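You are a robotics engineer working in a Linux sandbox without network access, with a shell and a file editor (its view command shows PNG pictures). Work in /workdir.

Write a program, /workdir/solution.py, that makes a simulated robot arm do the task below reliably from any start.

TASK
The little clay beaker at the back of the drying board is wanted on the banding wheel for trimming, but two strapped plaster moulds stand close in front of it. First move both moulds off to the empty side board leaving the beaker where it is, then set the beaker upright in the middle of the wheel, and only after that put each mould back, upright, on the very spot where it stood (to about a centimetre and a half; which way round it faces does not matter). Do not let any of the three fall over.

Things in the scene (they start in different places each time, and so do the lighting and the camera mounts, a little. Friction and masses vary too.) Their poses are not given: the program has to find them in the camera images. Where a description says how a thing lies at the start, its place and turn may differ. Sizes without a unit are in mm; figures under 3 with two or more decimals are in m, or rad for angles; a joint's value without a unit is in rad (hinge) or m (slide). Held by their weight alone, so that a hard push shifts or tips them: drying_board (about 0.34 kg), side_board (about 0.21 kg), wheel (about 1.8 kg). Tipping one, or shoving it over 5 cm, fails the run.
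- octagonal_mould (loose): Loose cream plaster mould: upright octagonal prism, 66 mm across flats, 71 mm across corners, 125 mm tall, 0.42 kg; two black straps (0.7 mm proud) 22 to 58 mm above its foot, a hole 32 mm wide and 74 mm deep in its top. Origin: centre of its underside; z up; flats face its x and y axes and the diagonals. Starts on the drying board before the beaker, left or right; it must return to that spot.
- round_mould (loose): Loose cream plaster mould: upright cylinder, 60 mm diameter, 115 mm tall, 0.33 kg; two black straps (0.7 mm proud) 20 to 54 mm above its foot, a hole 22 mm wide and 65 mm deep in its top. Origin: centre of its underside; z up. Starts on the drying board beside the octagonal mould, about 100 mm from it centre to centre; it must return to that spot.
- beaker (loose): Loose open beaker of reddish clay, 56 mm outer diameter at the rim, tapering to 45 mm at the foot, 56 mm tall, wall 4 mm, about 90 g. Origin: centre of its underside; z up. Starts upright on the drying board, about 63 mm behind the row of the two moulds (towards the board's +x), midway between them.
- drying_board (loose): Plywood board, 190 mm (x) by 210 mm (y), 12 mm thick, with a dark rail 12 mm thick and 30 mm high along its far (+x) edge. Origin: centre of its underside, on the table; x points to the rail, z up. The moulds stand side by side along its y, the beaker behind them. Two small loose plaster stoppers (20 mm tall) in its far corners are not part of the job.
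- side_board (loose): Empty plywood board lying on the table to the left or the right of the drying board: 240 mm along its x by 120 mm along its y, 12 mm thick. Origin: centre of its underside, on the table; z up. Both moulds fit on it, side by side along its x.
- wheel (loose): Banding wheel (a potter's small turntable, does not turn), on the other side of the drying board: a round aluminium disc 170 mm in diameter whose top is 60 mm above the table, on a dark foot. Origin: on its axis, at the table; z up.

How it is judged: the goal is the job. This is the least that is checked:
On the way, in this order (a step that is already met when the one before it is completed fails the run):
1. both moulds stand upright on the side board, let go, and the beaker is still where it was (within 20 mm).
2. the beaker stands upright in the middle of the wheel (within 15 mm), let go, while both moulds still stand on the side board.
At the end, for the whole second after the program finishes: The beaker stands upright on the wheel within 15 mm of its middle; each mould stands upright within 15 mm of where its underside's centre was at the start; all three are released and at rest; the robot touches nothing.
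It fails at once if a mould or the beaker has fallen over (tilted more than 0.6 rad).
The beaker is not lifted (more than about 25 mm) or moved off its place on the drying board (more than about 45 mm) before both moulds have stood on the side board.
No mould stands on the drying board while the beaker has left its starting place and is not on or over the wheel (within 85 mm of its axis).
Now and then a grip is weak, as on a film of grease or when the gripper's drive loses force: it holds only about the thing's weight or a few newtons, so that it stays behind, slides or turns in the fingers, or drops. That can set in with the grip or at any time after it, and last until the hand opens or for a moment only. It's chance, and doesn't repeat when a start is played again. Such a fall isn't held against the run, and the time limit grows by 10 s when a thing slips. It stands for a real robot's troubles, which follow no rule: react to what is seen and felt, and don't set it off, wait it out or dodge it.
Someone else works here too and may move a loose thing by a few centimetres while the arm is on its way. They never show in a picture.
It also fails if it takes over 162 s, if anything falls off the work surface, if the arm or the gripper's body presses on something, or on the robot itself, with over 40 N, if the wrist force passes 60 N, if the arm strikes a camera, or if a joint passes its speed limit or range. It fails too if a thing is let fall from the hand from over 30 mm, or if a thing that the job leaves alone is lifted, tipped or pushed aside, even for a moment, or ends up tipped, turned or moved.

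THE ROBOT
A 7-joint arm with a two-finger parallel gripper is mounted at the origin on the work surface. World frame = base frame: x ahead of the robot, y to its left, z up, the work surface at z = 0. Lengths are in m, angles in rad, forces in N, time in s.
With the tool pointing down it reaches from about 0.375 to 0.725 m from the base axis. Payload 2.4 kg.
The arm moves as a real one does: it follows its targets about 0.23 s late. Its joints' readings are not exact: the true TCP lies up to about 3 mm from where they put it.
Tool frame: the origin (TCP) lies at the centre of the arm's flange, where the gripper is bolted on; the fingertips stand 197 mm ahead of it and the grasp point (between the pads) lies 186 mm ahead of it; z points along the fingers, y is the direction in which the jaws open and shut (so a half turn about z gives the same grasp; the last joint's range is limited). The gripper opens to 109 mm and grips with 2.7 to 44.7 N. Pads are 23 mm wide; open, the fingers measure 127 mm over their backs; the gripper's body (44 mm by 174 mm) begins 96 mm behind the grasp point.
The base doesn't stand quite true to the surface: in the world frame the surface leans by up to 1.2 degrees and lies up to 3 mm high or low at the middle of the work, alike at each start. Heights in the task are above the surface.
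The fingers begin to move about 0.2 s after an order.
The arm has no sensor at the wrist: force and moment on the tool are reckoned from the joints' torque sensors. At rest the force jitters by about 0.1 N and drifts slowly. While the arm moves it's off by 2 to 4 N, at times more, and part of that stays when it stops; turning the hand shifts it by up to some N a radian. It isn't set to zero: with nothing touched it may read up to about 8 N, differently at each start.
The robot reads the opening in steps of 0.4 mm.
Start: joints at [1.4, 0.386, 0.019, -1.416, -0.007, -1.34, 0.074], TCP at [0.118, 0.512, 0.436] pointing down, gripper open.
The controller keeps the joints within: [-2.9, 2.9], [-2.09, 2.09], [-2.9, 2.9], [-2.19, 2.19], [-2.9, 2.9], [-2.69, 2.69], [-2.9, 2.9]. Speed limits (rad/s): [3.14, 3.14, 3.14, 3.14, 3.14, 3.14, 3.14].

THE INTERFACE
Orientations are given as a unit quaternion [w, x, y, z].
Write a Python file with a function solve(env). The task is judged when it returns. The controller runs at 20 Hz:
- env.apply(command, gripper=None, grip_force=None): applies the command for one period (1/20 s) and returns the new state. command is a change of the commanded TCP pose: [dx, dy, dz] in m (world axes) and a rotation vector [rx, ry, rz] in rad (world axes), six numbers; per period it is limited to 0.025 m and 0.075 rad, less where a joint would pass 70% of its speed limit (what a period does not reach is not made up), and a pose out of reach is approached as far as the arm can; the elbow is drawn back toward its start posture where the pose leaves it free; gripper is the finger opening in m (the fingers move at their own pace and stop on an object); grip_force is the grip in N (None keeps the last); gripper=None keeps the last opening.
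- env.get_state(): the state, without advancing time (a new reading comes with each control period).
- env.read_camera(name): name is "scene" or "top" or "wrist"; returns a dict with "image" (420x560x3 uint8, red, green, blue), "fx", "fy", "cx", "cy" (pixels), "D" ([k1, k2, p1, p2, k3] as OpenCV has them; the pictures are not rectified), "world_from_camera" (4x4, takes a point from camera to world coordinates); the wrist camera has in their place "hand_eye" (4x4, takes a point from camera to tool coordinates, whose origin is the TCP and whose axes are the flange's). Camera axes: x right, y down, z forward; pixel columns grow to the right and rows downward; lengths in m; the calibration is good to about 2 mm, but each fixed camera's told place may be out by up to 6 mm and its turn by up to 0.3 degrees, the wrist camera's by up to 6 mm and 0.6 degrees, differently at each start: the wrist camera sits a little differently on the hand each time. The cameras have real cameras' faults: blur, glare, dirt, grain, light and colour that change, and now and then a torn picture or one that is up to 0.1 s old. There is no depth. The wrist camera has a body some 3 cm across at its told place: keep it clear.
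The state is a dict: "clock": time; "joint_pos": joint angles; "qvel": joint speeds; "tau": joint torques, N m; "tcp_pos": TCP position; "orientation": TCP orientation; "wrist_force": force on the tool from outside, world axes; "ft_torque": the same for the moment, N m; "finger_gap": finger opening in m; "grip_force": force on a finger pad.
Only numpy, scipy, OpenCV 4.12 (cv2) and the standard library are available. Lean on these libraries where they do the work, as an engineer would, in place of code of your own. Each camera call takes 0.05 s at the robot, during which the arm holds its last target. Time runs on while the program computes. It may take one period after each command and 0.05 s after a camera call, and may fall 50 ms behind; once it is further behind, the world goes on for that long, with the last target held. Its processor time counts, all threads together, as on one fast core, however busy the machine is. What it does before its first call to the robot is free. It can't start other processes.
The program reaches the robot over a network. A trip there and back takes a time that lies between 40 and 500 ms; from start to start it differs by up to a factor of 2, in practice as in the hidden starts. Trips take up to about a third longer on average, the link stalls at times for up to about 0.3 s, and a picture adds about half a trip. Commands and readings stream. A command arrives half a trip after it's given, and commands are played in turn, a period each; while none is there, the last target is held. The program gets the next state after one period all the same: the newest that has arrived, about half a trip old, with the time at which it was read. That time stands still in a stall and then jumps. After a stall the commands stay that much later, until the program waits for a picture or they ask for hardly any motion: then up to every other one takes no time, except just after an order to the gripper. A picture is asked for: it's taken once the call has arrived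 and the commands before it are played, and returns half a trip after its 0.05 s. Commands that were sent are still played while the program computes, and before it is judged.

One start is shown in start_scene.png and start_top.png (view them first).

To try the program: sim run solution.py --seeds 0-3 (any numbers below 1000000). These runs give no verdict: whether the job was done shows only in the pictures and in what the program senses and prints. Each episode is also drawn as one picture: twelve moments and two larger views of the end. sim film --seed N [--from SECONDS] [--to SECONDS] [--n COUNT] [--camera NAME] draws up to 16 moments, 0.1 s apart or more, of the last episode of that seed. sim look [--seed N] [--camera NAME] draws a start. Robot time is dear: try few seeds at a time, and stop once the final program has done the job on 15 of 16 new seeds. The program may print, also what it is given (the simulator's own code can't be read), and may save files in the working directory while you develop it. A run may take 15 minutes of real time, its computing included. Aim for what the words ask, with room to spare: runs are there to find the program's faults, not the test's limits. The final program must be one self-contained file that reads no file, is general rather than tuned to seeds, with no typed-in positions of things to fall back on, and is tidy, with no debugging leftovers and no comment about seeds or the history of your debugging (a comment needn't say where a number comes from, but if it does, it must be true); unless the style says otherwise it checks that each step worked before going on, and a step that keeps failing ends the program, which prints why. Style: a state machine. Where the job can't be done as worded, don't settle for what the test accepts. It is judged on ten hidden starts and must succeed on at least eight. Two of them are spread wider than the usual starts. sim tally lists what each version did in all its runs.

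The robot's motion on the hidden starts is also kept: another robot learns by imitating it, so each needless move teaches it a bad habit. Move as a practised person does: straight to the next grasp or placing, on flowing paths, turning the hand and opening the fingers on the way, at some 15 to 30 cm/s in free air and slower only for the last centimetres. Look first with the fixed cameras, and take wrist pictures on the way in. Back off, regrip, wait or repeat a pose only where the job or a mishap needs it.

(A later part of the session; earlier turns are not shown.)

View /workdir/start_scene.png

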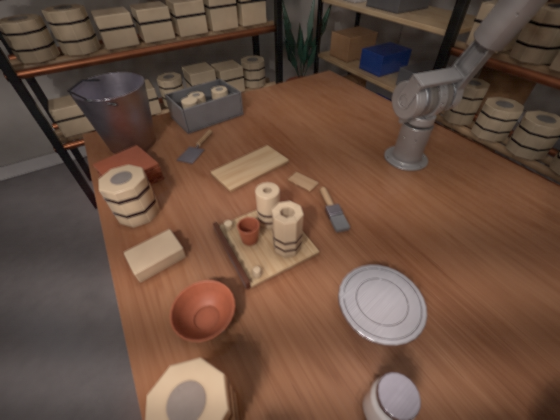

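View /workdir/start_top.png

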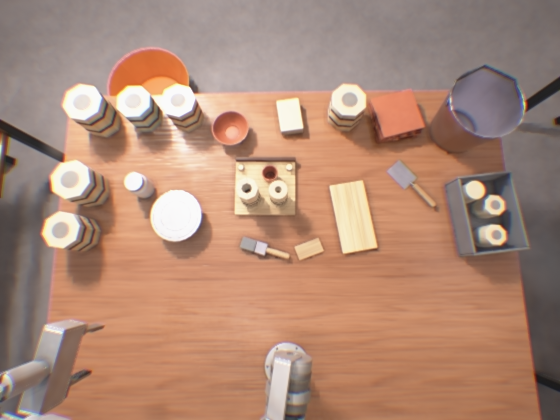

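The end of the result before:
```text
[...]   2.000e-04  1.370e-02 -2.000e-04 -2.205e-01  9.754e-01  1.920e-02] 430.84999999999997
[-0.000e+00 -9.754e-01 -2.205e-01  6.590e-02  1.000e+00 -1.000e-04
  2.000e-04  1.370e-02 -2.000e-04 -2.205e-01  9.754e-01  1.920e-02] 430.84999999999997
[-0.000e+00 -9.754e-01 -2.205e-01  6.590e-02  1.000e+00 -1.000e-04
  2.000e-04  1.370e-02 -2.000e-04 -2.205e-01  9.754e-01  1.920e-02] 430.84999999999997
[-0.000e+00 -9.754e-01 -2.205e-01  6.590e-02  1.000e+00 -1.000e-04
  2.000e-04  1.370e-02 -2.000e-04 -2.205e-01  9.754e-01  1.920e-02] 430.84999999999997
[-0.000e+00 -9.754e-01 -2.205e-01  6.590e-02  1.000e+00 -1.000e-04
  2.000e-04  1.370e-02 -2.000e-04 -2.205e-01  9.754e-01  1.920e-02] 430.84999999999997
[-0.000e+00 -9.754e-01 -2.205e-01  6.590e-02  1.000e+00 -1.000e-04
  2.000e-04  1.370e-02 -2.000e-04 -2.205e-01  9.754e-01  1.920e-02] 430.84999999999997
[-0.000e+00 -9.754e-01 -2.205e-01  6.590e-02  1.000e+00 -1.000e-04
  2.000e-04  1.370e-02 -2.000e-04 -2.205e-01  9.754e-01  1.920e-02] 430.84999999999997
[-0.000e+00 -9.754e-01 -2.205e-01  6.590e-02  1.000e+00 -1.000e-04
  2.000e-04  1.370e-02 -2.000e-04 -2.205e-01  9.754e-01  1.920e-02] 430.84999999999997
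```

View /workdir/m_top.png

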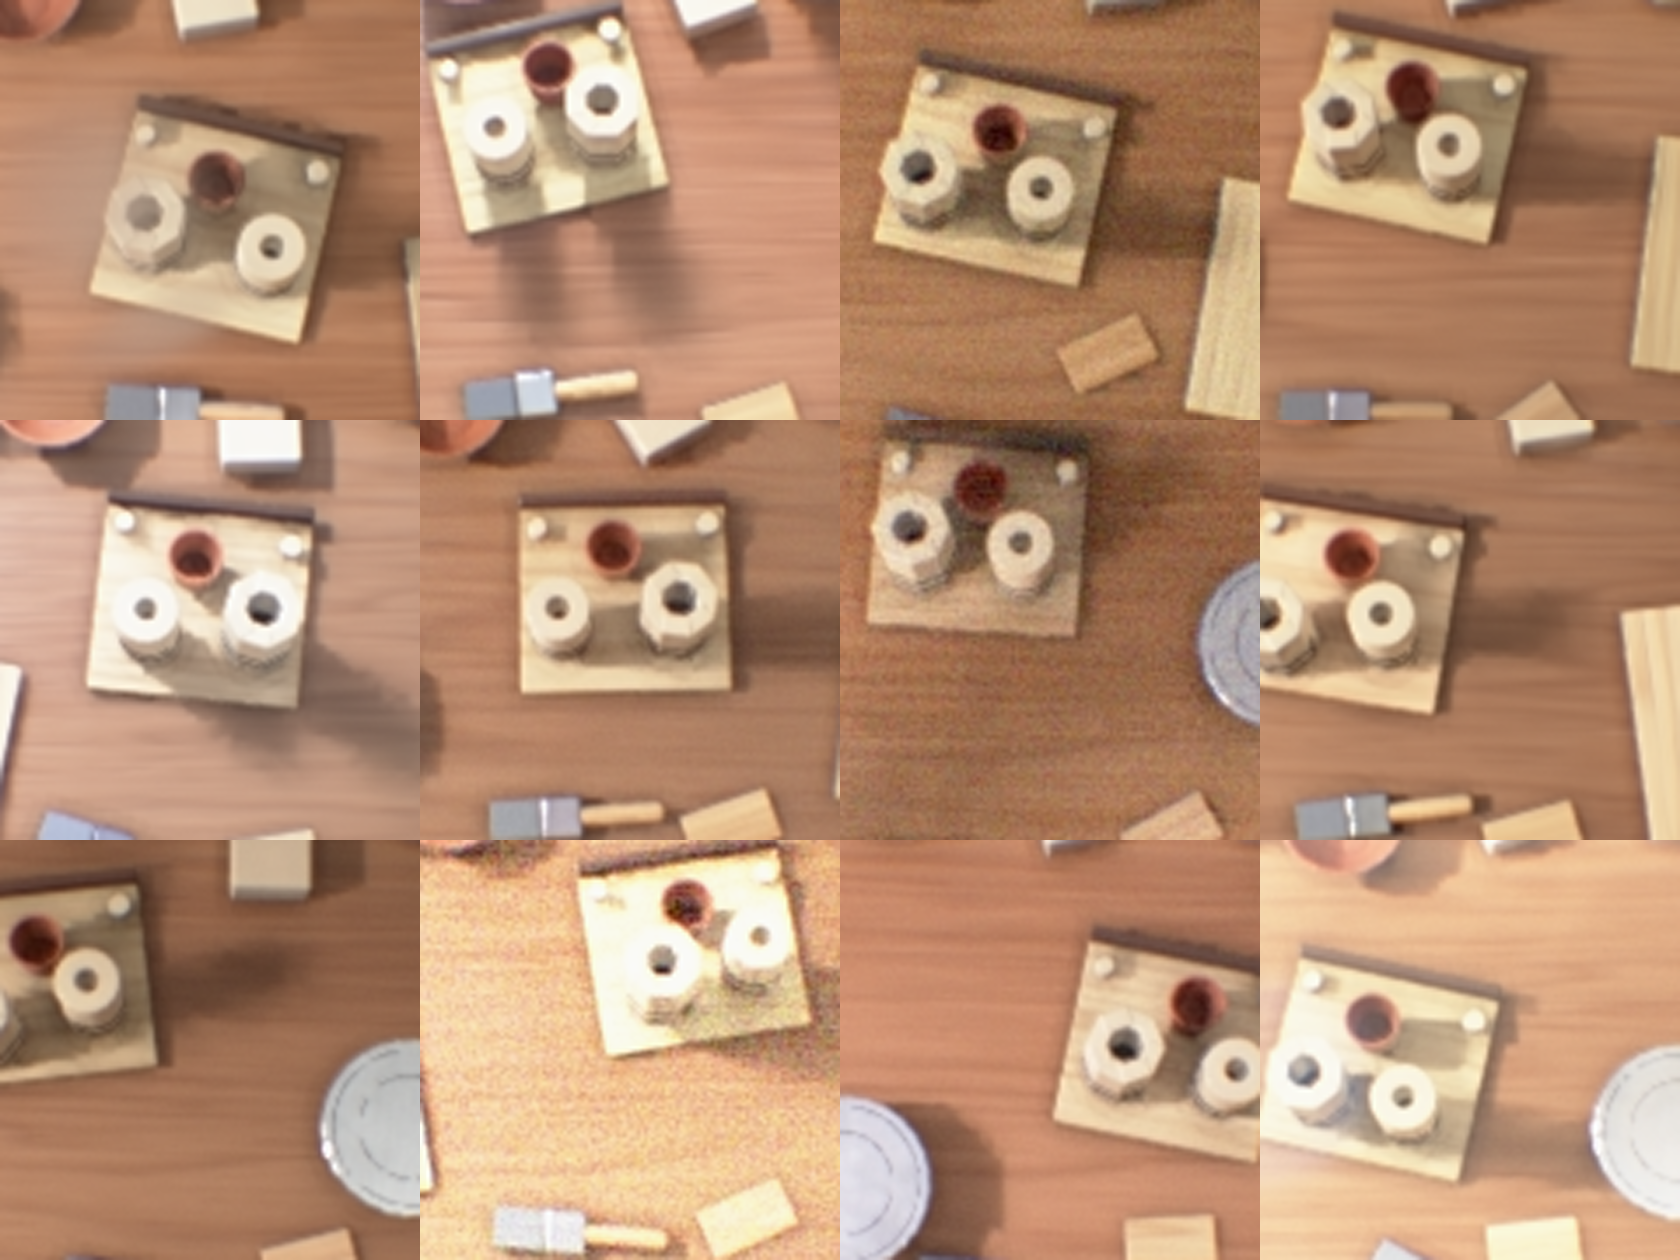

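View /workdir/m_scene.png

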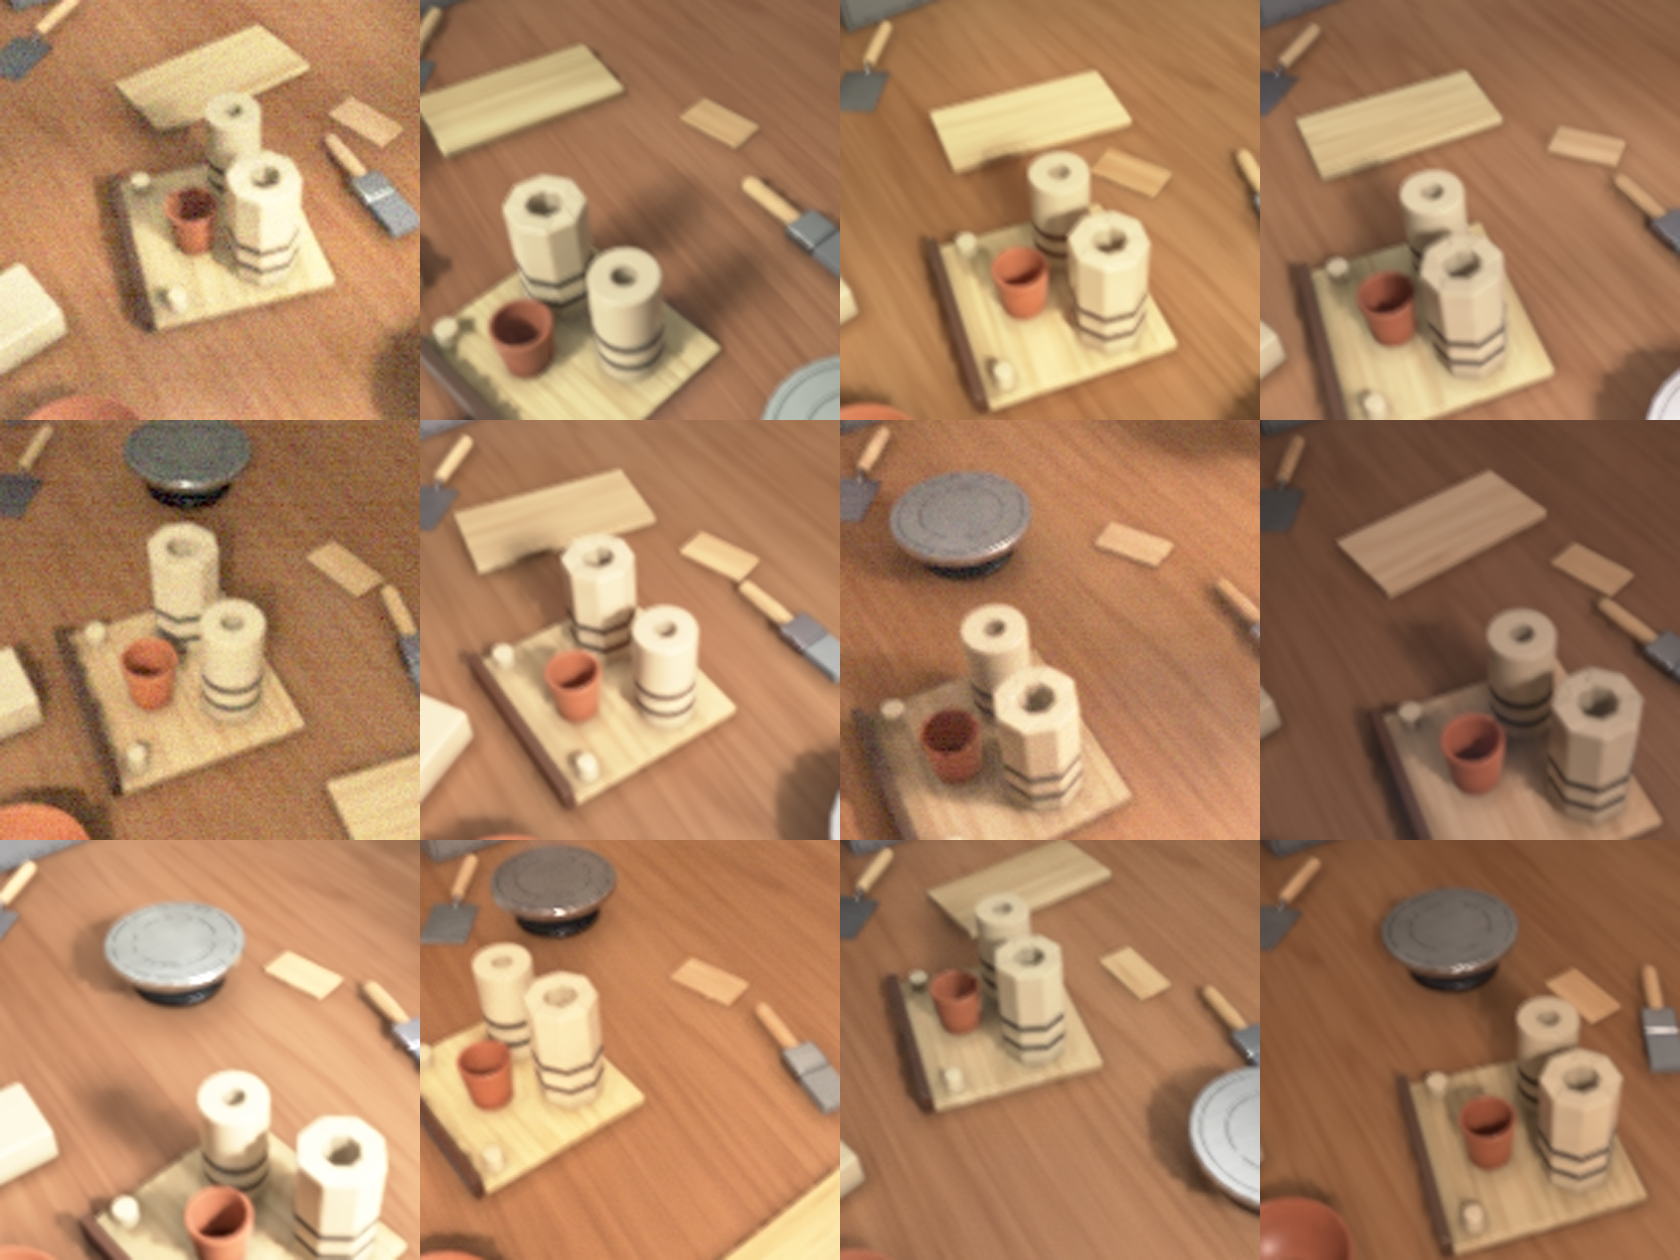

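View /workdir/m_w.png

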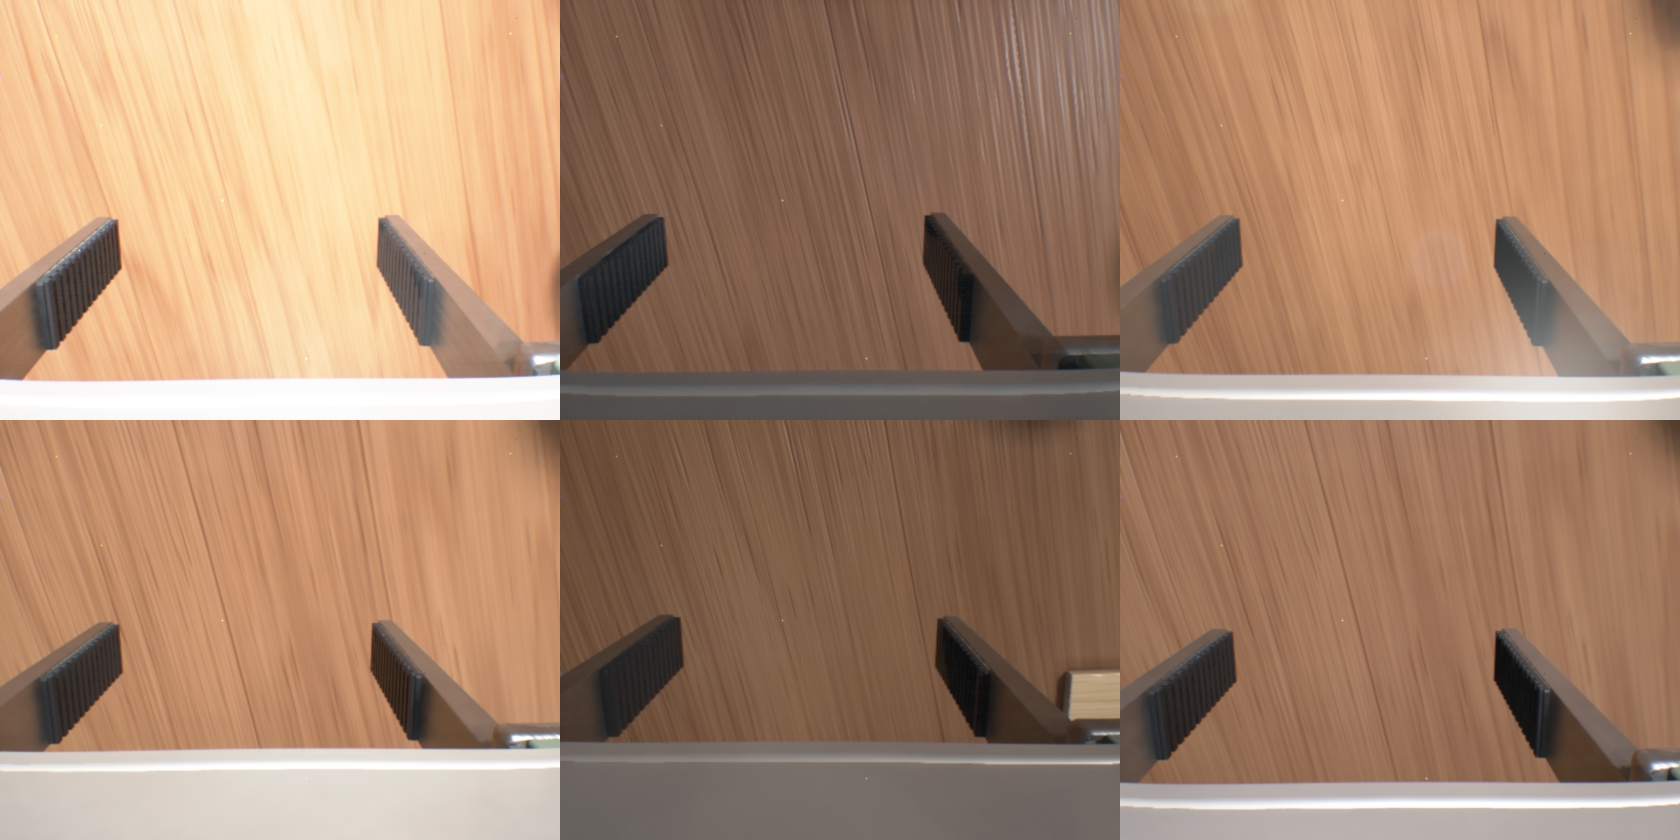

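```bash
cd /workdir; cat > z.py <<'E'
import pickle,glob,cv2,numpy as np
fs=sorted(glob.glob('data/g*.pkl'))
ims=[]
for f in fs[:6]:
    c=pickle.load(open(f,'rb'))['wrist'][0]
    T=np.linalg.inv(c['hand_eye']);K=np.array([[c['fx'],0,c['cx']],[0,c['fy'],c['cy']],[0,0,1]])
    im=cv2.undistort(c['image'][:,:,::-1],K,np.array(c['D'],float))
    im=(255*(im/255.)**0.6).astype(np.uint8)
    im=cv2.resize(im,None,fx=3,fy=3,interpolation=cv2.INTER_CUBIC)
    P=np.array([[x,y,z] for x in(-.0115,.0115) for y in (-.0545,.0545) for z in (.197,.175,.147,.137)])
    p=cv2.projectPoints(P,cv2.Rodrigues(T[:3,:3])[0],T[:3,3],K,None)[0].reshape(-1,2)
    for q in p: cv2.circle(im,tuple(((q+.5)*3).astype(int)),3,(0,255,0),-1)
    ims.append(np.hstack([im[570:1110,0:420],im[570:1110,1050:1470]]))
cv2.imwrite('m.png',np.vstack([np.hstack(ims[i:i+2]) for i in (0,2,4)]))
E
python3 z.py
```

View /workdir/m.png

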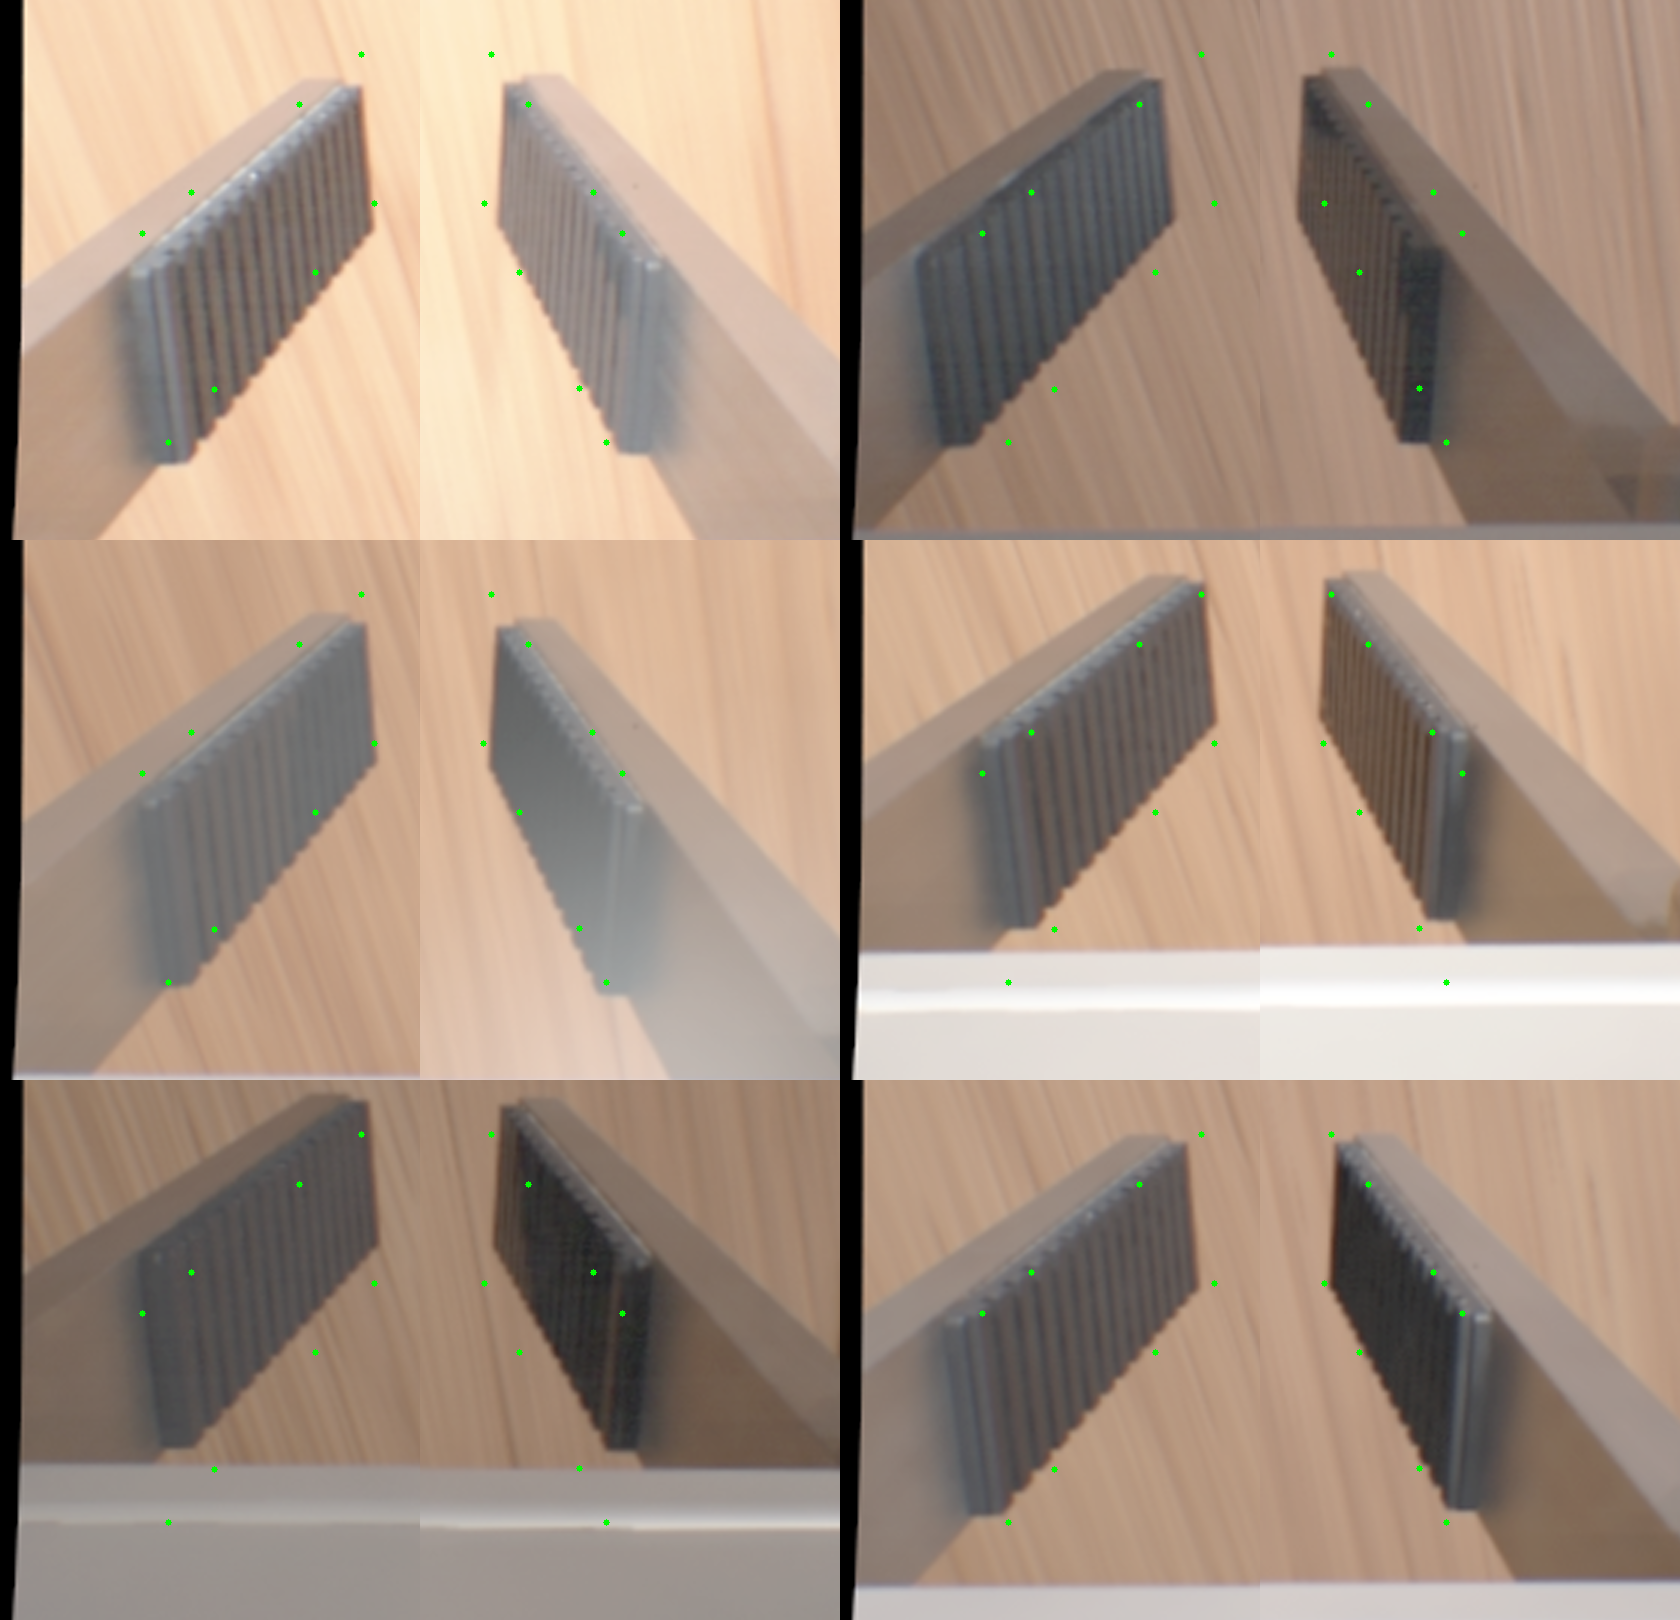

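```bash
cd /workdir; cat > vis.py <<'E'
from dataclasses import dataclass

import cv2
import numpy as np
from scipy.spatial.transform import Rotation

cv2.setNumThreads(1)

# ---------------------------------------------------------------- the cell
SURFACE = np.array([0.0, 0.0, 0.0])
BOARD_TOP = 0.012
WHEEL_TOP = 0.060
TIP = 0.197
PAD_LENGTH = 0.060
PAD_HALF = 0.0115
FINGER = 0.009
OPEN = 0.109


def surface_z(xy):
    return SURFACE[0] + SURFACE[1] * xy[0] + SURFACE[2] * xy[1]


def on_surface(xy, height):
    return np.array([xy[0], xy[1], surface_z(xy) + height])


def unit(angle):
    return np.array([np.cos(angle), np.sin(angle)])


def wrap(angle, period=2 * np.pi):
    return (angle + period / 2) % period - period / 2


def frame(pos, rot=None):
    T = np.eye(4)
    T[:3, 3] = pos
    if rot is not None:
        T[:3, :3] = rot.as_matrix()
    return T


def upright(pos, yaw=0.0):
    """Pose of a thing that stands square on the surface."""
    lean = Rotation.from_rotvec([SURFACE[2], -SURFACE[1], 0.0])
    return frame(pos, lean * Rotation.from_euler("z", yaw))


def yaw_of(T):
    return np.arctan2(T[1, 0], T[0, 0])


def moved(T, points):
    return points @ T[:3, :3].T + T[:3, 3]


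# ---------------------------------------------------------------- shapes
# An edge set is an (n, 6) array: a point and the edge's direction there.
def line(a, b, n):
    a, b = np.array(a, float), np.array(b, float)
    s = (np.arange(n)[:, None] + 0.5) / n
    return np.hstack([a + s * (b - a), np.tile((b - a) / np.linalg.norm(b - a), (n, 1))])


def circle(radius, z, n):
    a = np.arange(n) * 2 * np.pi / n
    c, s = np.cos(a), np.sin(a)
    return np.column_stack([radius * c, radius * s, np.full(n, z), -s, c, np.zeros(n)])


def polygon(corners, z, n):
    return np.vstack([line([*a, z], [*b, z], n) for a, b in zip(corners, np.roll(corners, -1, 0))])


def rectangle(x0, x1, half_y, z, n):
    return polygon(np.array([[x0, -half_y], [x1, -half_y], [x1, half_y], [x0, half_y]]), z, n)


def facing(ring, eye):
    """The part of an anticlockwise ring round a body that is turned towards the eye."""
    to_eye = eye[:2] - ring[:, :2]
    outward = np.column_stack([ring[:, 4], -ring[:, 3]])
    return ring[np.sum(outward * to_eye, 1) > 0.12 * np.linalg.norm(eye - ring[:, :3], axis=1)]


class Shape:
    """A thing known by its top outline and, seen from a given place, by its other edges."""

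    def __init__(self, name, height, outline, yaws=(0.0,)):
        self.name, self.height, self.outline, self.yaws = name, height, outline, yaws

    def edges(self, eye):
        return self.outline


class Vessel(Shape):
    """A mould or the beaker: an upright hollow body that the gripper carries."""

    def __init__(self, name, height, width, foot, bore, mass, depth, straps=(), octagonal=False):
        self.width, self.foot, self.mass, self.depth = width, foot, mass, depth
        self.straps, self.octagonal = straps, octagonal
        self.radius = width / 2 / (np.cos(np.pi / 8) if octagonal else 1.0)
        outline = np.vstack([self.ring(self.radius, height), circle(bore / 2, height, 24)])
        super().__init__(name, height, outline, np.radians([0, 15, 30]) if octagonal else (0.0,))

    def ring(self, radius, z):
        if self.octagonal:
            return polygon(radius * unit((np.arange(8) + 0.5) * np.pi / 4).T, z, 6)
        return circle(radius, z, 48)

    def edges(self, eye):
        parts = [self.outline]
        foot = self.radius * self.foot / self.width
        parts.append(facing(self.ring(foot, 0.0), eye)[::2])
        reach = np.hypot(*eye[:2])
        if reach > 2 * self.radius:
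            for side in (-1, 1):
                a = np.arctan2(eye[1], eye[0]) + side * np.arccos(self.radius / reach)
                if self.octagonal:
                    a = (np.floor(a / (np.pi / 4)) + 0.5) * np.pi / 4
                parts.append(line([*foot * unit(a), 0], [*self.radius * unit(a), self.height], 10))
        return np.vstack(parts)


OCTAGONAL = Vessel("octagonal mould", 0.125, 0.066, 0.066, 0.032, 0.42, 0.055, octagonal=True)
ROUND = Vessel("round mould", 0.115, 0.060, 0.060, 0.022, 0.33, 0.050)
BEAKER = Vessel("beaker", 0.056, 0.056, 0.045, 0.048, 0.09, 0.032)
WHEEL = Shape("wheel", WHEEL_TOP, circle(0.085, WHEEL_TOP, 90))
SIDE_BOARD = Shape("side board", BOARD_TOP, rectangle(-0.12, 0.12, 0.06, BOARD_TOP, 24),
                   np.radians(np.arange(-45, 46, 5)))
DRYING_BOARD = Shape("drying board", BOARD_TOP, rectangle(-0.095, 0.083, 0.105, BOARD_TOP, 24),
                     np.radians(np.arange(-45, 46, 5)))


# ---------------------------------------------------------------- pictures
def sample(field, uv):
    uv = uv.astype(np.float32)
    return cv2.remap(field, uv[..., 0], uv[..., 1], cv2.INTER_LINEAR)


def gradient_products(image, sigma):
    """The colour structure tensor (xx, xy, yy) at each pixel."""
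    smooth = cv2.GaussianBlur(image, (0, 0), sigma)
    gx = cv2.Sobel(smooth, cv2.CV_32F, 1, 0, scale=1 / 8)
    gy = cv2.Sobel(smooth, cv2.CV_32F, 0, 1, scale=1 / 8)
    total = np.ones((1, 3), np.float32)
    return [cv2.transform(g, total) for g in (gx * gx, gx * gy, gy * gy)]


class View:
    """One undistorted picture with the pose of its camera."""

    def __init__(self, shot, pose):
        self.K = np.array([[shot["fx"], 0, shot["cx"]], [0, shot["fy"], shot["cy"]], [0, 0, 1.0]])
        image = cv2.undistort(shot["image"], self.K, np.asarray(shot["D"], float))
        self.clear = np.zeros(image.shape[:2], np.uint8)
        self.clear[8:-8, 12:-12] = 1
        lab = cv2.cvtColor(image, cv2.COLOR_RGB2Lab).astype(np.float32)
        self.lab = lab * np.float32([1, 2, 2])
        xx, xy, yy = gradient_products(self.lab, 1.0)
        self.tensor = cv2.merge([xx, xy, yy])
        self.grain = float(np.sqrt(np.median((xx + yy)[::4, ::4]))) + 0.3
        self.place(pose)

    def place(self, pose):
        self.pose = pose
        self.P = self.K @ np.linalg.inv(pose)[:3]

    def project(self, points):
        h = points @ self.P[:, :3].T + self.P[:, 3]
        return h[..., :2] / h[..., 2:]

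    def sees(self, uv):
        return sample(self.clear, uv[None])[0] > 0

    def hide(self, points):
        """Marks the outline of a convex body as showing nothing of what lies behind."""
        hull = cv2.convexHull(np.round(self.project(points)).astype(np.int32))
        cv2.fillConvexPoly(self.clear, hull, 0)


def search(views, shape, centre, half, base, cell, slack=0, count=1):
    """Best places for a shape's top outline within a box, its underside `base` above the surface."""
    margin = np.abs(shape.outline[:, :2]).max() * 1.5
    m = int(np.ceil(margin / cell))
    nx, ny = (np.ceil(np.broadcast_to(half, 2) / cell).astype(int) + m)
    origin = np.asarray(centre[:2]) - cell * np.array([nx, ny])
    plane = np.array([[cell, 0, origin[0]], [0, cell, origin[1]],
                      [cell * SURFACE[1], cell * SURFACE[2], surface_z(origin) + base + shape.height],
                      [0, 0, 1]])
    size = (2 * nx + 1, 2 * ny + 1)
    fields = []
    for view in views:
        flags = cv2.INTER_LINEAR | cv2.WARP_INVERSE_MAP
        flat = cv2.warpPerspective(view.lab, view.P @ plane, size, flags=flags,
                                   borderMode=cv2.BORDER_REPLICATE)
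        clear = cv2.warpPerspective(view.clear, view.P @ plane, size, flags=flags)
        xx, xy, yy = gradient_products(flat, 0.8)
        strength = np.sqrt(xx + yy) + 1e-3
        gain = clear / (strength * (strength + 3 * view.grain))
        fields.append(cv2.merge([(xx - yy) * gain, 2 * xy * gain]))
    scores = []
    for yaw in shape.yaws:
        R = Rotation.from_euler("z", yaw)
        at = np.round(R.apply(shape.outline[:, :3])[:, :2] / cell).astype(int) + m
        along = R.apply(shape.outline[:, 3:])
        twice = 2 * np.arctan2(along[:, 1], along[:, 0])
        total = 0
        for field in fields:
            score = np.zeros((size[1] - 2 * m, size[0] - 2 * m, 2), np.float32)
            h, w = score.shape[:2]
            kernel = np.zeros((2 * m + 1, 2 * m + 1, 2), np.float32)
            np.add.at(kernel, (at[:, 1], at[:, 0]), -unit(twice).T / len(at))
            score = cv2.matchTemplate(field, kernel, cv2.TM_CCORR)
            total = total + cv2.dilate(score, np.ones((2 * slack + 1,) * 2, np.uint8))
        scores.append(cv2.blur(total, (2 * slack + 1,) * 2) / len(views))
    scores = np.array(scores)
    best, found = scores.max(0), []
    for _ in range(count):
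        _, score, _, (i, j) = cv2.minMaxLoc(best)
        xy = origin + cell * (np.array([i, j]) + m)
        found.append((score, upright(on_surface(xy, base), shape.yaws[scores[:, j, i].argmax()])))
        cv2.circle(best, (i, j), int(0.015 / cell), -1.0, -1)
    return found


def snap(view, points, directions, reach):
    """Looks across each edge for the strongest edge in the picture, up to `reach` pixels away."""
    uv = view.project(points)
    along = view.project(points + 1e-4 * directions) - uv
    normal = np.column_stack([-along[:, 1], along[:, 0]])
    normal /= np.linalg.norm(normal, axis=1, keepdims=True) + 1e-12
    steps = np.arange(-reach - 0.5, reach + 0.75, 0.5)
    J = sample(view.tensor, uv[:, None] + steps[None, :, None] * normal[:, None])
    nx, ny = normal[:, :1], normal[:, 1:]
    across = J[..., 0] * nx * nx + 2 * J[..., 1] * nx * ny + J[..., 2] * ny * ny
    g = np.sqrt(np.maximum(across, 0))
    left, mid, right = g[:, :-2], g[:, 1:-1], g[:, 2:]
    aligned = (across > 0.7 * (J[..., 0] + J[..., 2]))[:, 1:-1]
    merit = mid / (mid + 4 * view.grain) * ((mid >= left) & (mid > right) & aligned)
    k = np.argmax(merit * np.exp(-0.5 * (steps[1:-1] / reach) ** 2), axis=1)
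    row = np.arange(len(k))
    a, b, c = left[row, k], mid[row, k], right[row, k]
    offset = steps[k + 1] + 0.25 * np.clip((a - c) / np.minimum(a - 2 * b + c, -1e-6), -1, 1)
    return uv, normal, offset, merit[row, k]


def fit_edges(view, edges, pose, spread, reaches):
    """Moves `pose` until its edges lie on the picture's. `spread` is the prior on its six
    parameters (a shift and a turn in world axes). Returns the pose and how well it is borne out."""
    spread = np.asarray(spread, float)
    start, total = pose, np.zeros(6)
    for reach in reaches:
        points = moved(pose, edges[:, :3])
        uv, normal, offset, merit = snap(view, points, edges[:, 3:] @ pose[:3, :3].T, reach)
        merit = merit * view.sees(uv)
        shift = np.stack([np.sum((view.project(points + 1e-5 * e) - uv) * normal, 1)
                          for e in np.eye(3)], 1) / 1e-5
        A = np.hstack([shift, np.cross(points - pose[:3, 3], shift)]) * spread
        step = np.zeros(6)
        for scale in (reach, reach / 2, max(reach / 4, 0.5)):
            w = merit / (1 + ((offset - A @ step) / scale) ** 2) ** 2
            step = np.linalg.solve(A.T @ (A * w[:, None]) + np.eye(6), A.T @ (w * offset) - total)
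        total += step
        pose = frame(start[:3, 3] + (total * spread)[:3], Rotation.from_rotvec((total * spread)[3:]))
        pose[:3, :3] = pose[:3, :3] @ start[:3, :3]
    uv, _, offset, merit = snap(view, moved(pose, edges[:, :3]), edges[:, 3:] @ pose[:3, :3].T, 3)
    seen = view.sees(uv)
    support = np.sum(merit * seen * np.exp(-0.5 * (offset / 1.0) ** 2))
    return pose, support / max(seen.sum(), 0.4 * len(edges))


def refine(view, shape, pose, reaches=(3, 2, 1.5), lift=0.0, tilt=0.0):
    eye = moved(np.linalg.inv(pose), view.pose[:3, 3])
    turn = 0.2 if len(shape.yaws) > 1 else 0.0
    return fit_edges(view, shape.edges(eye), pose, [0.02, 0.02, lift, tilt, tilt, turn], reaches)
E
cat > t1.py <<'E'
import pickle,glob,time,sys
from vis import *
fs=sorted(glob.glob('data/g*.pkl'))
def draw(im,v,sh,T,col=(0,255,0),k=3,o=(0,0)):
    e=sh.edges(moved(np.linalg.inv(T),v.pose[:3,3]))
    for p in v.project(moved(T,e[:,:3])): cv2.circle(im,tuple(((p+.5-o)*k).astype(int)),1,col,-1)
for f in fs:
    d=pickle.load(open(f,'rb')); t=time.time()
    V=[View(d[n][0],d[n][0]['world_from_camera']) for n in('top','scene')]
    print(f,[round(v.grain,1) for v in V],round(time.time()-t,3))
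    for sh in (WHEEL,SIDE_BOARD,DRYING_BOARD,BEAKER,OCTAGONAL,ROUND):
        t=time.time()
        if isinstance(sh,Vessel): r=search(V,sh,db,0.12,BOARD_TOP,0.002,2,2)
        else: r=search(V,sh,(0.52,0),(0.25,0.5),0,0.004,1,2)
        if sh is DRYING_BOARD: db=r[0][1][:3,3]
        t=time.time()-t
        s='  %-16s %.3fs'%(sh.name,t)+' '.join(' %.2f %s'%(a,np.round(b[:2,3]*1000)) for a,b in r)
        for v in V:
            T,q=refine(v,sh,r[0][1]); s+=' | %.2f %s %.0f'%(q,np.round(T[:2,3]*1000),np.degrees(yaw_of(T)))
        print(s)
E
OMP_NUM_THREADS=1 python3 t1.py
```

```text
data/g00_0.pkl [1.7, 3.8] 0.179
  wheel            0.033s 0.74 [440. 344.]  0.60 [452. 348.] | 0.75 [446. 346.] 0 | 0.53 [437. 343.] 0
  side board       0.347s 0.60 [ 420. -260.]  0.49 [ 424. -248.] | 0.70 [ 426. -258.] 5 | 0.42 [ 416. -264.] 6
  drying board     0.316s 0.50 [560.  -4.]  0.41 [572.  -8.] | 0.52 [556.  -3.] -14 | 0.34 [560.  -4.] -14
  beaker           0.013s 0.43 [586.  -6.]  0.28 [574.   2.] | 0.47 [591.  -3.] 0 | 0.34 [581.  -8.] 0
  octagonal mould  0.031s 0.45 [538.  60.]  0.33 [510. -48.] | 0.54 [541.  61.] 34 | 0.30 [533.  55.] 30
  round mould      0.014s 0.49 [508. -52.]  0.28 [538.  54.] | 0.66 [512. -50.] 0 | 0.28 [504. -54.] 0
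data/g01_0.pkl [1.9, 1.8] 0.055
  wheel            0.026s 0.80 [536. 324.]  0.67 [532. 336.] | 0.75 [531. 328.] 0 | 0.57 [541. 321.] 0
  side board       0.347s 0.75 [ 552. -288.]  0.64 [ 548. -300.] | 0.77 [ 546. -289.] -2 | 0.70 [ 557. -289.] -1
  drying board     0.314s 0.56 [672.  84.]  0.46 [660.  80.] | 0.62 [667.  86.] 13 | 0.38 [672.  80.] 13
  beaker           0.013s 0.59 [712.  80.]  0.39 [660.  30.] | 0.51 [714.  82.] 0 | 0.49 [714.  77.] 0
  octagonal mould  0.030s 0.60 [652.  28.]  0.36 [666.  26.] | 0.47 [647.  28.] 2 | 0.47 [657.  26.] -1
  round mould      0.013s 0.58 [634. 126.]  0.46 [652.  24.] | 0.42 [627. 127.] 0 | 0.53 [637. 125.] 0
data/g02_503.pkl [2.7, 2.1] 0.046
  wheel            0.026s 0.80 [500. 396.]  0.67 [512. 392.] | 0.74 [503. 394.] 0 | 0.65 [499. 397.] 0
  side board       0.342s 0.70 [ 480. -208.]  0.57 [ 476. -220.] | 0.69 [ 482. -215.] -10 | 0.66 [ 477. -201.] -10
  drying board     0.318s 0.51 [612.  60.]  0.45 [636.  56.] | 0.46 [608.  57.] -12 | 0.48 [614.  66.] -12
  beaker           0.013s 0.48 [636.  58.]  0.34 [586. 136.] | 0.40 [640.  51.] 0 | 0.45 [633.  61.] 0
  octagonal mould  0.030s 0.55 [580. 130.]  0.34 [564.  20.] | 0.52 [582. 126.] 28 | 0.47 [578. 132.] 30
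  round mould      0.013s 0.59 [566.  18.]  0.38 [578. 126.] | 0.62 [567.  14.] 0 | 0.47 [564.  24.] 0
data/g03_452.pkl [1.7, 2.0] 0.038
  wheel            0.024s 0.83 [512. 364.]  0.73 [516. 352.] | 0.79 [513. 360.] 0 | 0.70 [514. 362.] 0
  side board       0.338s 0.70 [ 528. -232.]  0.60 [ 532. -244.] | 0.72 [ 527. -234.] -8 | 0.57 [ 532. -226.] -7
  drying board     0.309s 0.59 [664.  64.]  0.54 [652.  68.] | 0.53 [662.  64.] -12 | 0.42 [669.  70.] -12
  beaker           0.013s 0.52 [686.  62.]  0.39 [644. 136.] | 0.42 [682.  57.] 0 | 0.46 [689.  62.] 0
  octagonal mould  0.030s 0.55 [636. 126.]  0.38 [608.  28.] | 0.51 [633. 125.] 5 | 0.40 [638. 126.] -0
  round mould      0.014s 0.67 [610.  24.]  0.41 [636. 124.] | 0.67 [608.  23.] 0 | 0.48 [613.  24.] 0
data/g04_312.pkl [1.8, 3.9] 0.036
  wheel            0.024s 0.63 [ 432. -304.]  0.54 [ 420. -308.] | 0.79 [ 427. -304.] 0 | 0.34 [ 432. -309.] 0
  side board       0.350s 0.72 [432. 272.]  0.60 [428. 260.] | 0.75 [430. 270.] -11 | 0.54 [433. 270.] -10
  drying board     0.313s 0.55 [604.  12.]  0.46 [616.   8.] | 0.56 [606.  10.] -7 | 0.31 [606.  14.] -4
  beaker           0.013s 0.54 [636.  16.]  0.36 [622.  14.] | 0.35 [641.  15.] 0 | 0.43 [637.  17.] 0
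  octagonal mould  0.030s 0.51 [566. -44.]  0.28 [552. -42.] | 0.47 [563. -43.] 28 | 0.33 [568. -45.] 28
  round mould      0.013s 0.49 [570.  64.]  0.34 [564. -44.] | 0.41 [566.  63.] 0 | 0.37 [572.  64.] 0
data/g05_471.pkl [2.0, 2.1] 0.033
  wheel            0.025s 0.80 [476. 344.]  0.66 [480. 332.] | 0.75 [475. 340.] 0 | 0.68 [477. 346.] 0
  side board       0.337s 0.65 [ 516. -276.]  0.56 [ 520. -264.] | 0.70 [ 516. -280.] -8 | 0.59 [ 518. -273.] -7
  drying board     0.305s 0.53 [608.  12.]  0.49 [620.  16.] | 0.56 [603.   9.] 2 | 0.42 [613.  21.] 3
  beaker           0.013s 0.56 [642.  26.]  0.36 [568.  84.] | 0.49 [641.  18.] 0 | 0.44 [643.  28.] 0
  octagonal mould  0.028s 0.54 [576. -36.]  0.32 [568.  80.] | 0.53 [575. -40.] 37 | 0.39 [577. -32.] 33
  round mould      0.012s 0.59 [566.  76.]  0.38 [570. -38.] | 0.50 [565.  73.] 0 | 0.47 [568.  78.] 0
data/g06_675.pkl [3.0, 2.8] 0.04
  wheel            0.025s 0.66 [ 556. -220.]  0.56 [ 552. -232.] | 0.65 [ 552. -225.] 0 | 0.45 [ 560. -221.] 0
  side board       0.350s 0.67 [572. 404.]  0.52 [568. 392.] | 0.62 [568. 402.] -4 | 0.63 [576. 406.] -4
  drying board     0.321s 0.41 [672.  76.]  0.36 [660.  80.] | 0.42 [665.  75.] -3 | 0.29 [674.  82.] -3
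  beaker           0.013s 0.43 [704.  72.]  0.29 [658. 130.] | 0.36 [701.  70.] 0 | 0.29 [707.  74.] 0
  octagonal mould  0.031s 0.53 [642. 132.]  0.30 [632.  36.] | 0.47 [639. 129.] 16 | 0.37 [647. 132.] 22
  round mould      0.014s 0.60 [632.  32.]  0.40 [640. 130.] | 0.54 [628.  31.] 0 | 0.47 [636.  34.] 0
data/g07_77.pkl [1.9, 1.5] 0.044
  wheel            0.026s 0.83 [452. 404.]  0.70 [440. 400.] | 0.80 [449. 400.] 0 | 0.71 [451. 405.] 0
  side board       0.353s 0.74 [ 480. -216.]  0.64 [ 484. -228.] | 0.78 [ 483. -221.] 8 | 0.60 [ 480. -212.] 7
  drying board     0.322s 0.53 [604. 132.]  0.46 [616. 128.] | 0.54 [605. 129.] -8 | 0.47 [605. 135.] -8
  beaker           0.013s 0.59 [630. 122.]  0.42 [558. 200.] | 0.39 [631. 117.] 0 | 0.50 [629. 125.] 0
  octagonal mould  0.031s 0.64 [552. 192.]  0.37 [558.  92.] | 0.53 [552. 190.] -4 | 0.53 [554. 193.] -0
  round mould      0.013s 0.72 [558.  88.]  0.46 [552. 190.] | 0.67 [557.  86.] 0 | 0.53 [559.  91.] 0
data/g08_643.pkl [1.7, 2.4] 0.049
  wheel            0.025s 0.76 [ 492. -184.]  0.65 [ 496. -196.] | 0.78 [ 490. -188.] 0 | 0.53 [ 495. -185.] 0
  side board       0.340s 0.74 [544. 416.]  0.66 [540. 404.] | 0.75 [541. 412.] -3 | 0.73 [547. 415.] -3
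  drying board     0.307s 0.57 [644. 176.]  0.51 [656. 180.] | 0.55 [642. 175.] 8 | 0.47 [644. 180.] 8
  beaker           0.012s 0.54 [664. 178.]  0.41 [580. 240.] | 0.41 [661. 171.] 0 | 0.44 [665. 179.] 0
  octagonal mould  0.030s 0.60 [578. 226.]  0.35 [612. 126.] | 0.55 [575. 224.] 15 | 0.40 [580. 226.] 12
  round mould      0.013s 0.66 [610. 122.]  0.48 [576. 224.] | 0.66 [607. 120.] 0 | 0.43 [613. 124.] 0
data/g09_89.pkl [3.7, 2.1] 0.037
  wheel            0.024s 0.64 [ 500. -336.]  0.57 [ 496. -348.] | 0.61 [ 501. -345.] 0 | 0.47 [ 497. -336.] 0
  side board       0.355s 0.67 [544. 280.]  0.56 [532. 284.] | 0.54 [547. 280.] 9 | 0.69 [539. 283.] 10
  drying board     0.306s 0.51 [676. -60.]  0.44 [688. -64.] | 0.47 [676. -65.] 8 | 0.43 [676. -56.] 8
  beaker           0.012s 0.49 [702. -54.]  0.29 [704. -40.] | 0.34 [706. -61.] 0 | 0.53 [699. -54.] 0
  octagonal mould  0.028s 0.42 [624. -26.]  0.28 [ 650. -108.] | 0.28 [629. -31.] -1 | 0.43 [622. -23.] -3
  round mould      0.013s 0.48 [ 650. -116.]  0.28 [624. -32.] | 0.34 [ 652. -120.] 0 | 0.45 [ 646. -114.] 0
data/g10_816.pkl [1.9, 1.8] 0.033
  wheel            0.023s 0.80 [428. 204.]  0.64 [416. 208.] | 0.76 [426. 201.] 0 | 0.70 [428. 207.] 0
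  side board       0.327s 0.65 [ 420. -360.]  0.55 [ 416. -348.] | 0.71 [ 418. -364.] 8 | 0.56 [ 420. -356.] 7
  drying board     0.300s 0.53 [ 580. -116.]  0.43 [ 592. -120.] | 0.51 [ 583. -121.] -10 | 0.32 [ 583. -108.] -7
  beaker           0.013s 0.44 [ 612. -134.]  0.31 [558. -66.] | 0.38 [ 607. -139.] 0 | 0.46 [ 614. -131.] 0
  octagonal mould  0.030s 0.54 [554. -58.]  0.32 [ 534. -156.] | 0.53 [551. -63.] 17 | 0.48 [556. -55.] 17
  round mould      0.014s 0.58 [ 536. -162.]  0.41 [550. -64.] | 0.60 [ 534. -164.] 0 | 0.39 [ 536. -157.] 0
data/g11_635.pkl [1.6, 1.8] 0.032
  wheel            0.024s 0.72 [ 484. -196.]  0.62 [ 480. -208.] | 0.75 [ 478. -199.] 0 | 0.51 [ 485. -199.] 0
  side board       0.333s 0.68 [428. 416.]  0.55 [432. 428.] | 0.57 [425. 417.] -8 | 0.74 [431. 418.] -8
  drying board     0.312s 0.53 [568.  96.]  0.52 [556. 100.] | 0.53 [563.  95.] -13 | 0.44 [571.  99.] -13
  beaker           0.013s 0.60 [594.  98.]  0.41 [530. 158.] | 0.43 [593.  99.] 0 | 0.45 [596.  98.] 0
  octagonal mould  0.032s 0.56 [528. 156.]  0.35 [506.  70.] | 0.41 [525. 155.] -5 | 0.51 [532. 155.] -3
  round mould      0.012s 0.63 [506.  66.]  0.37 [524. 154.] | 0.61 [501.  66.] 0 | 0.45 [510.  66.] 0
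```

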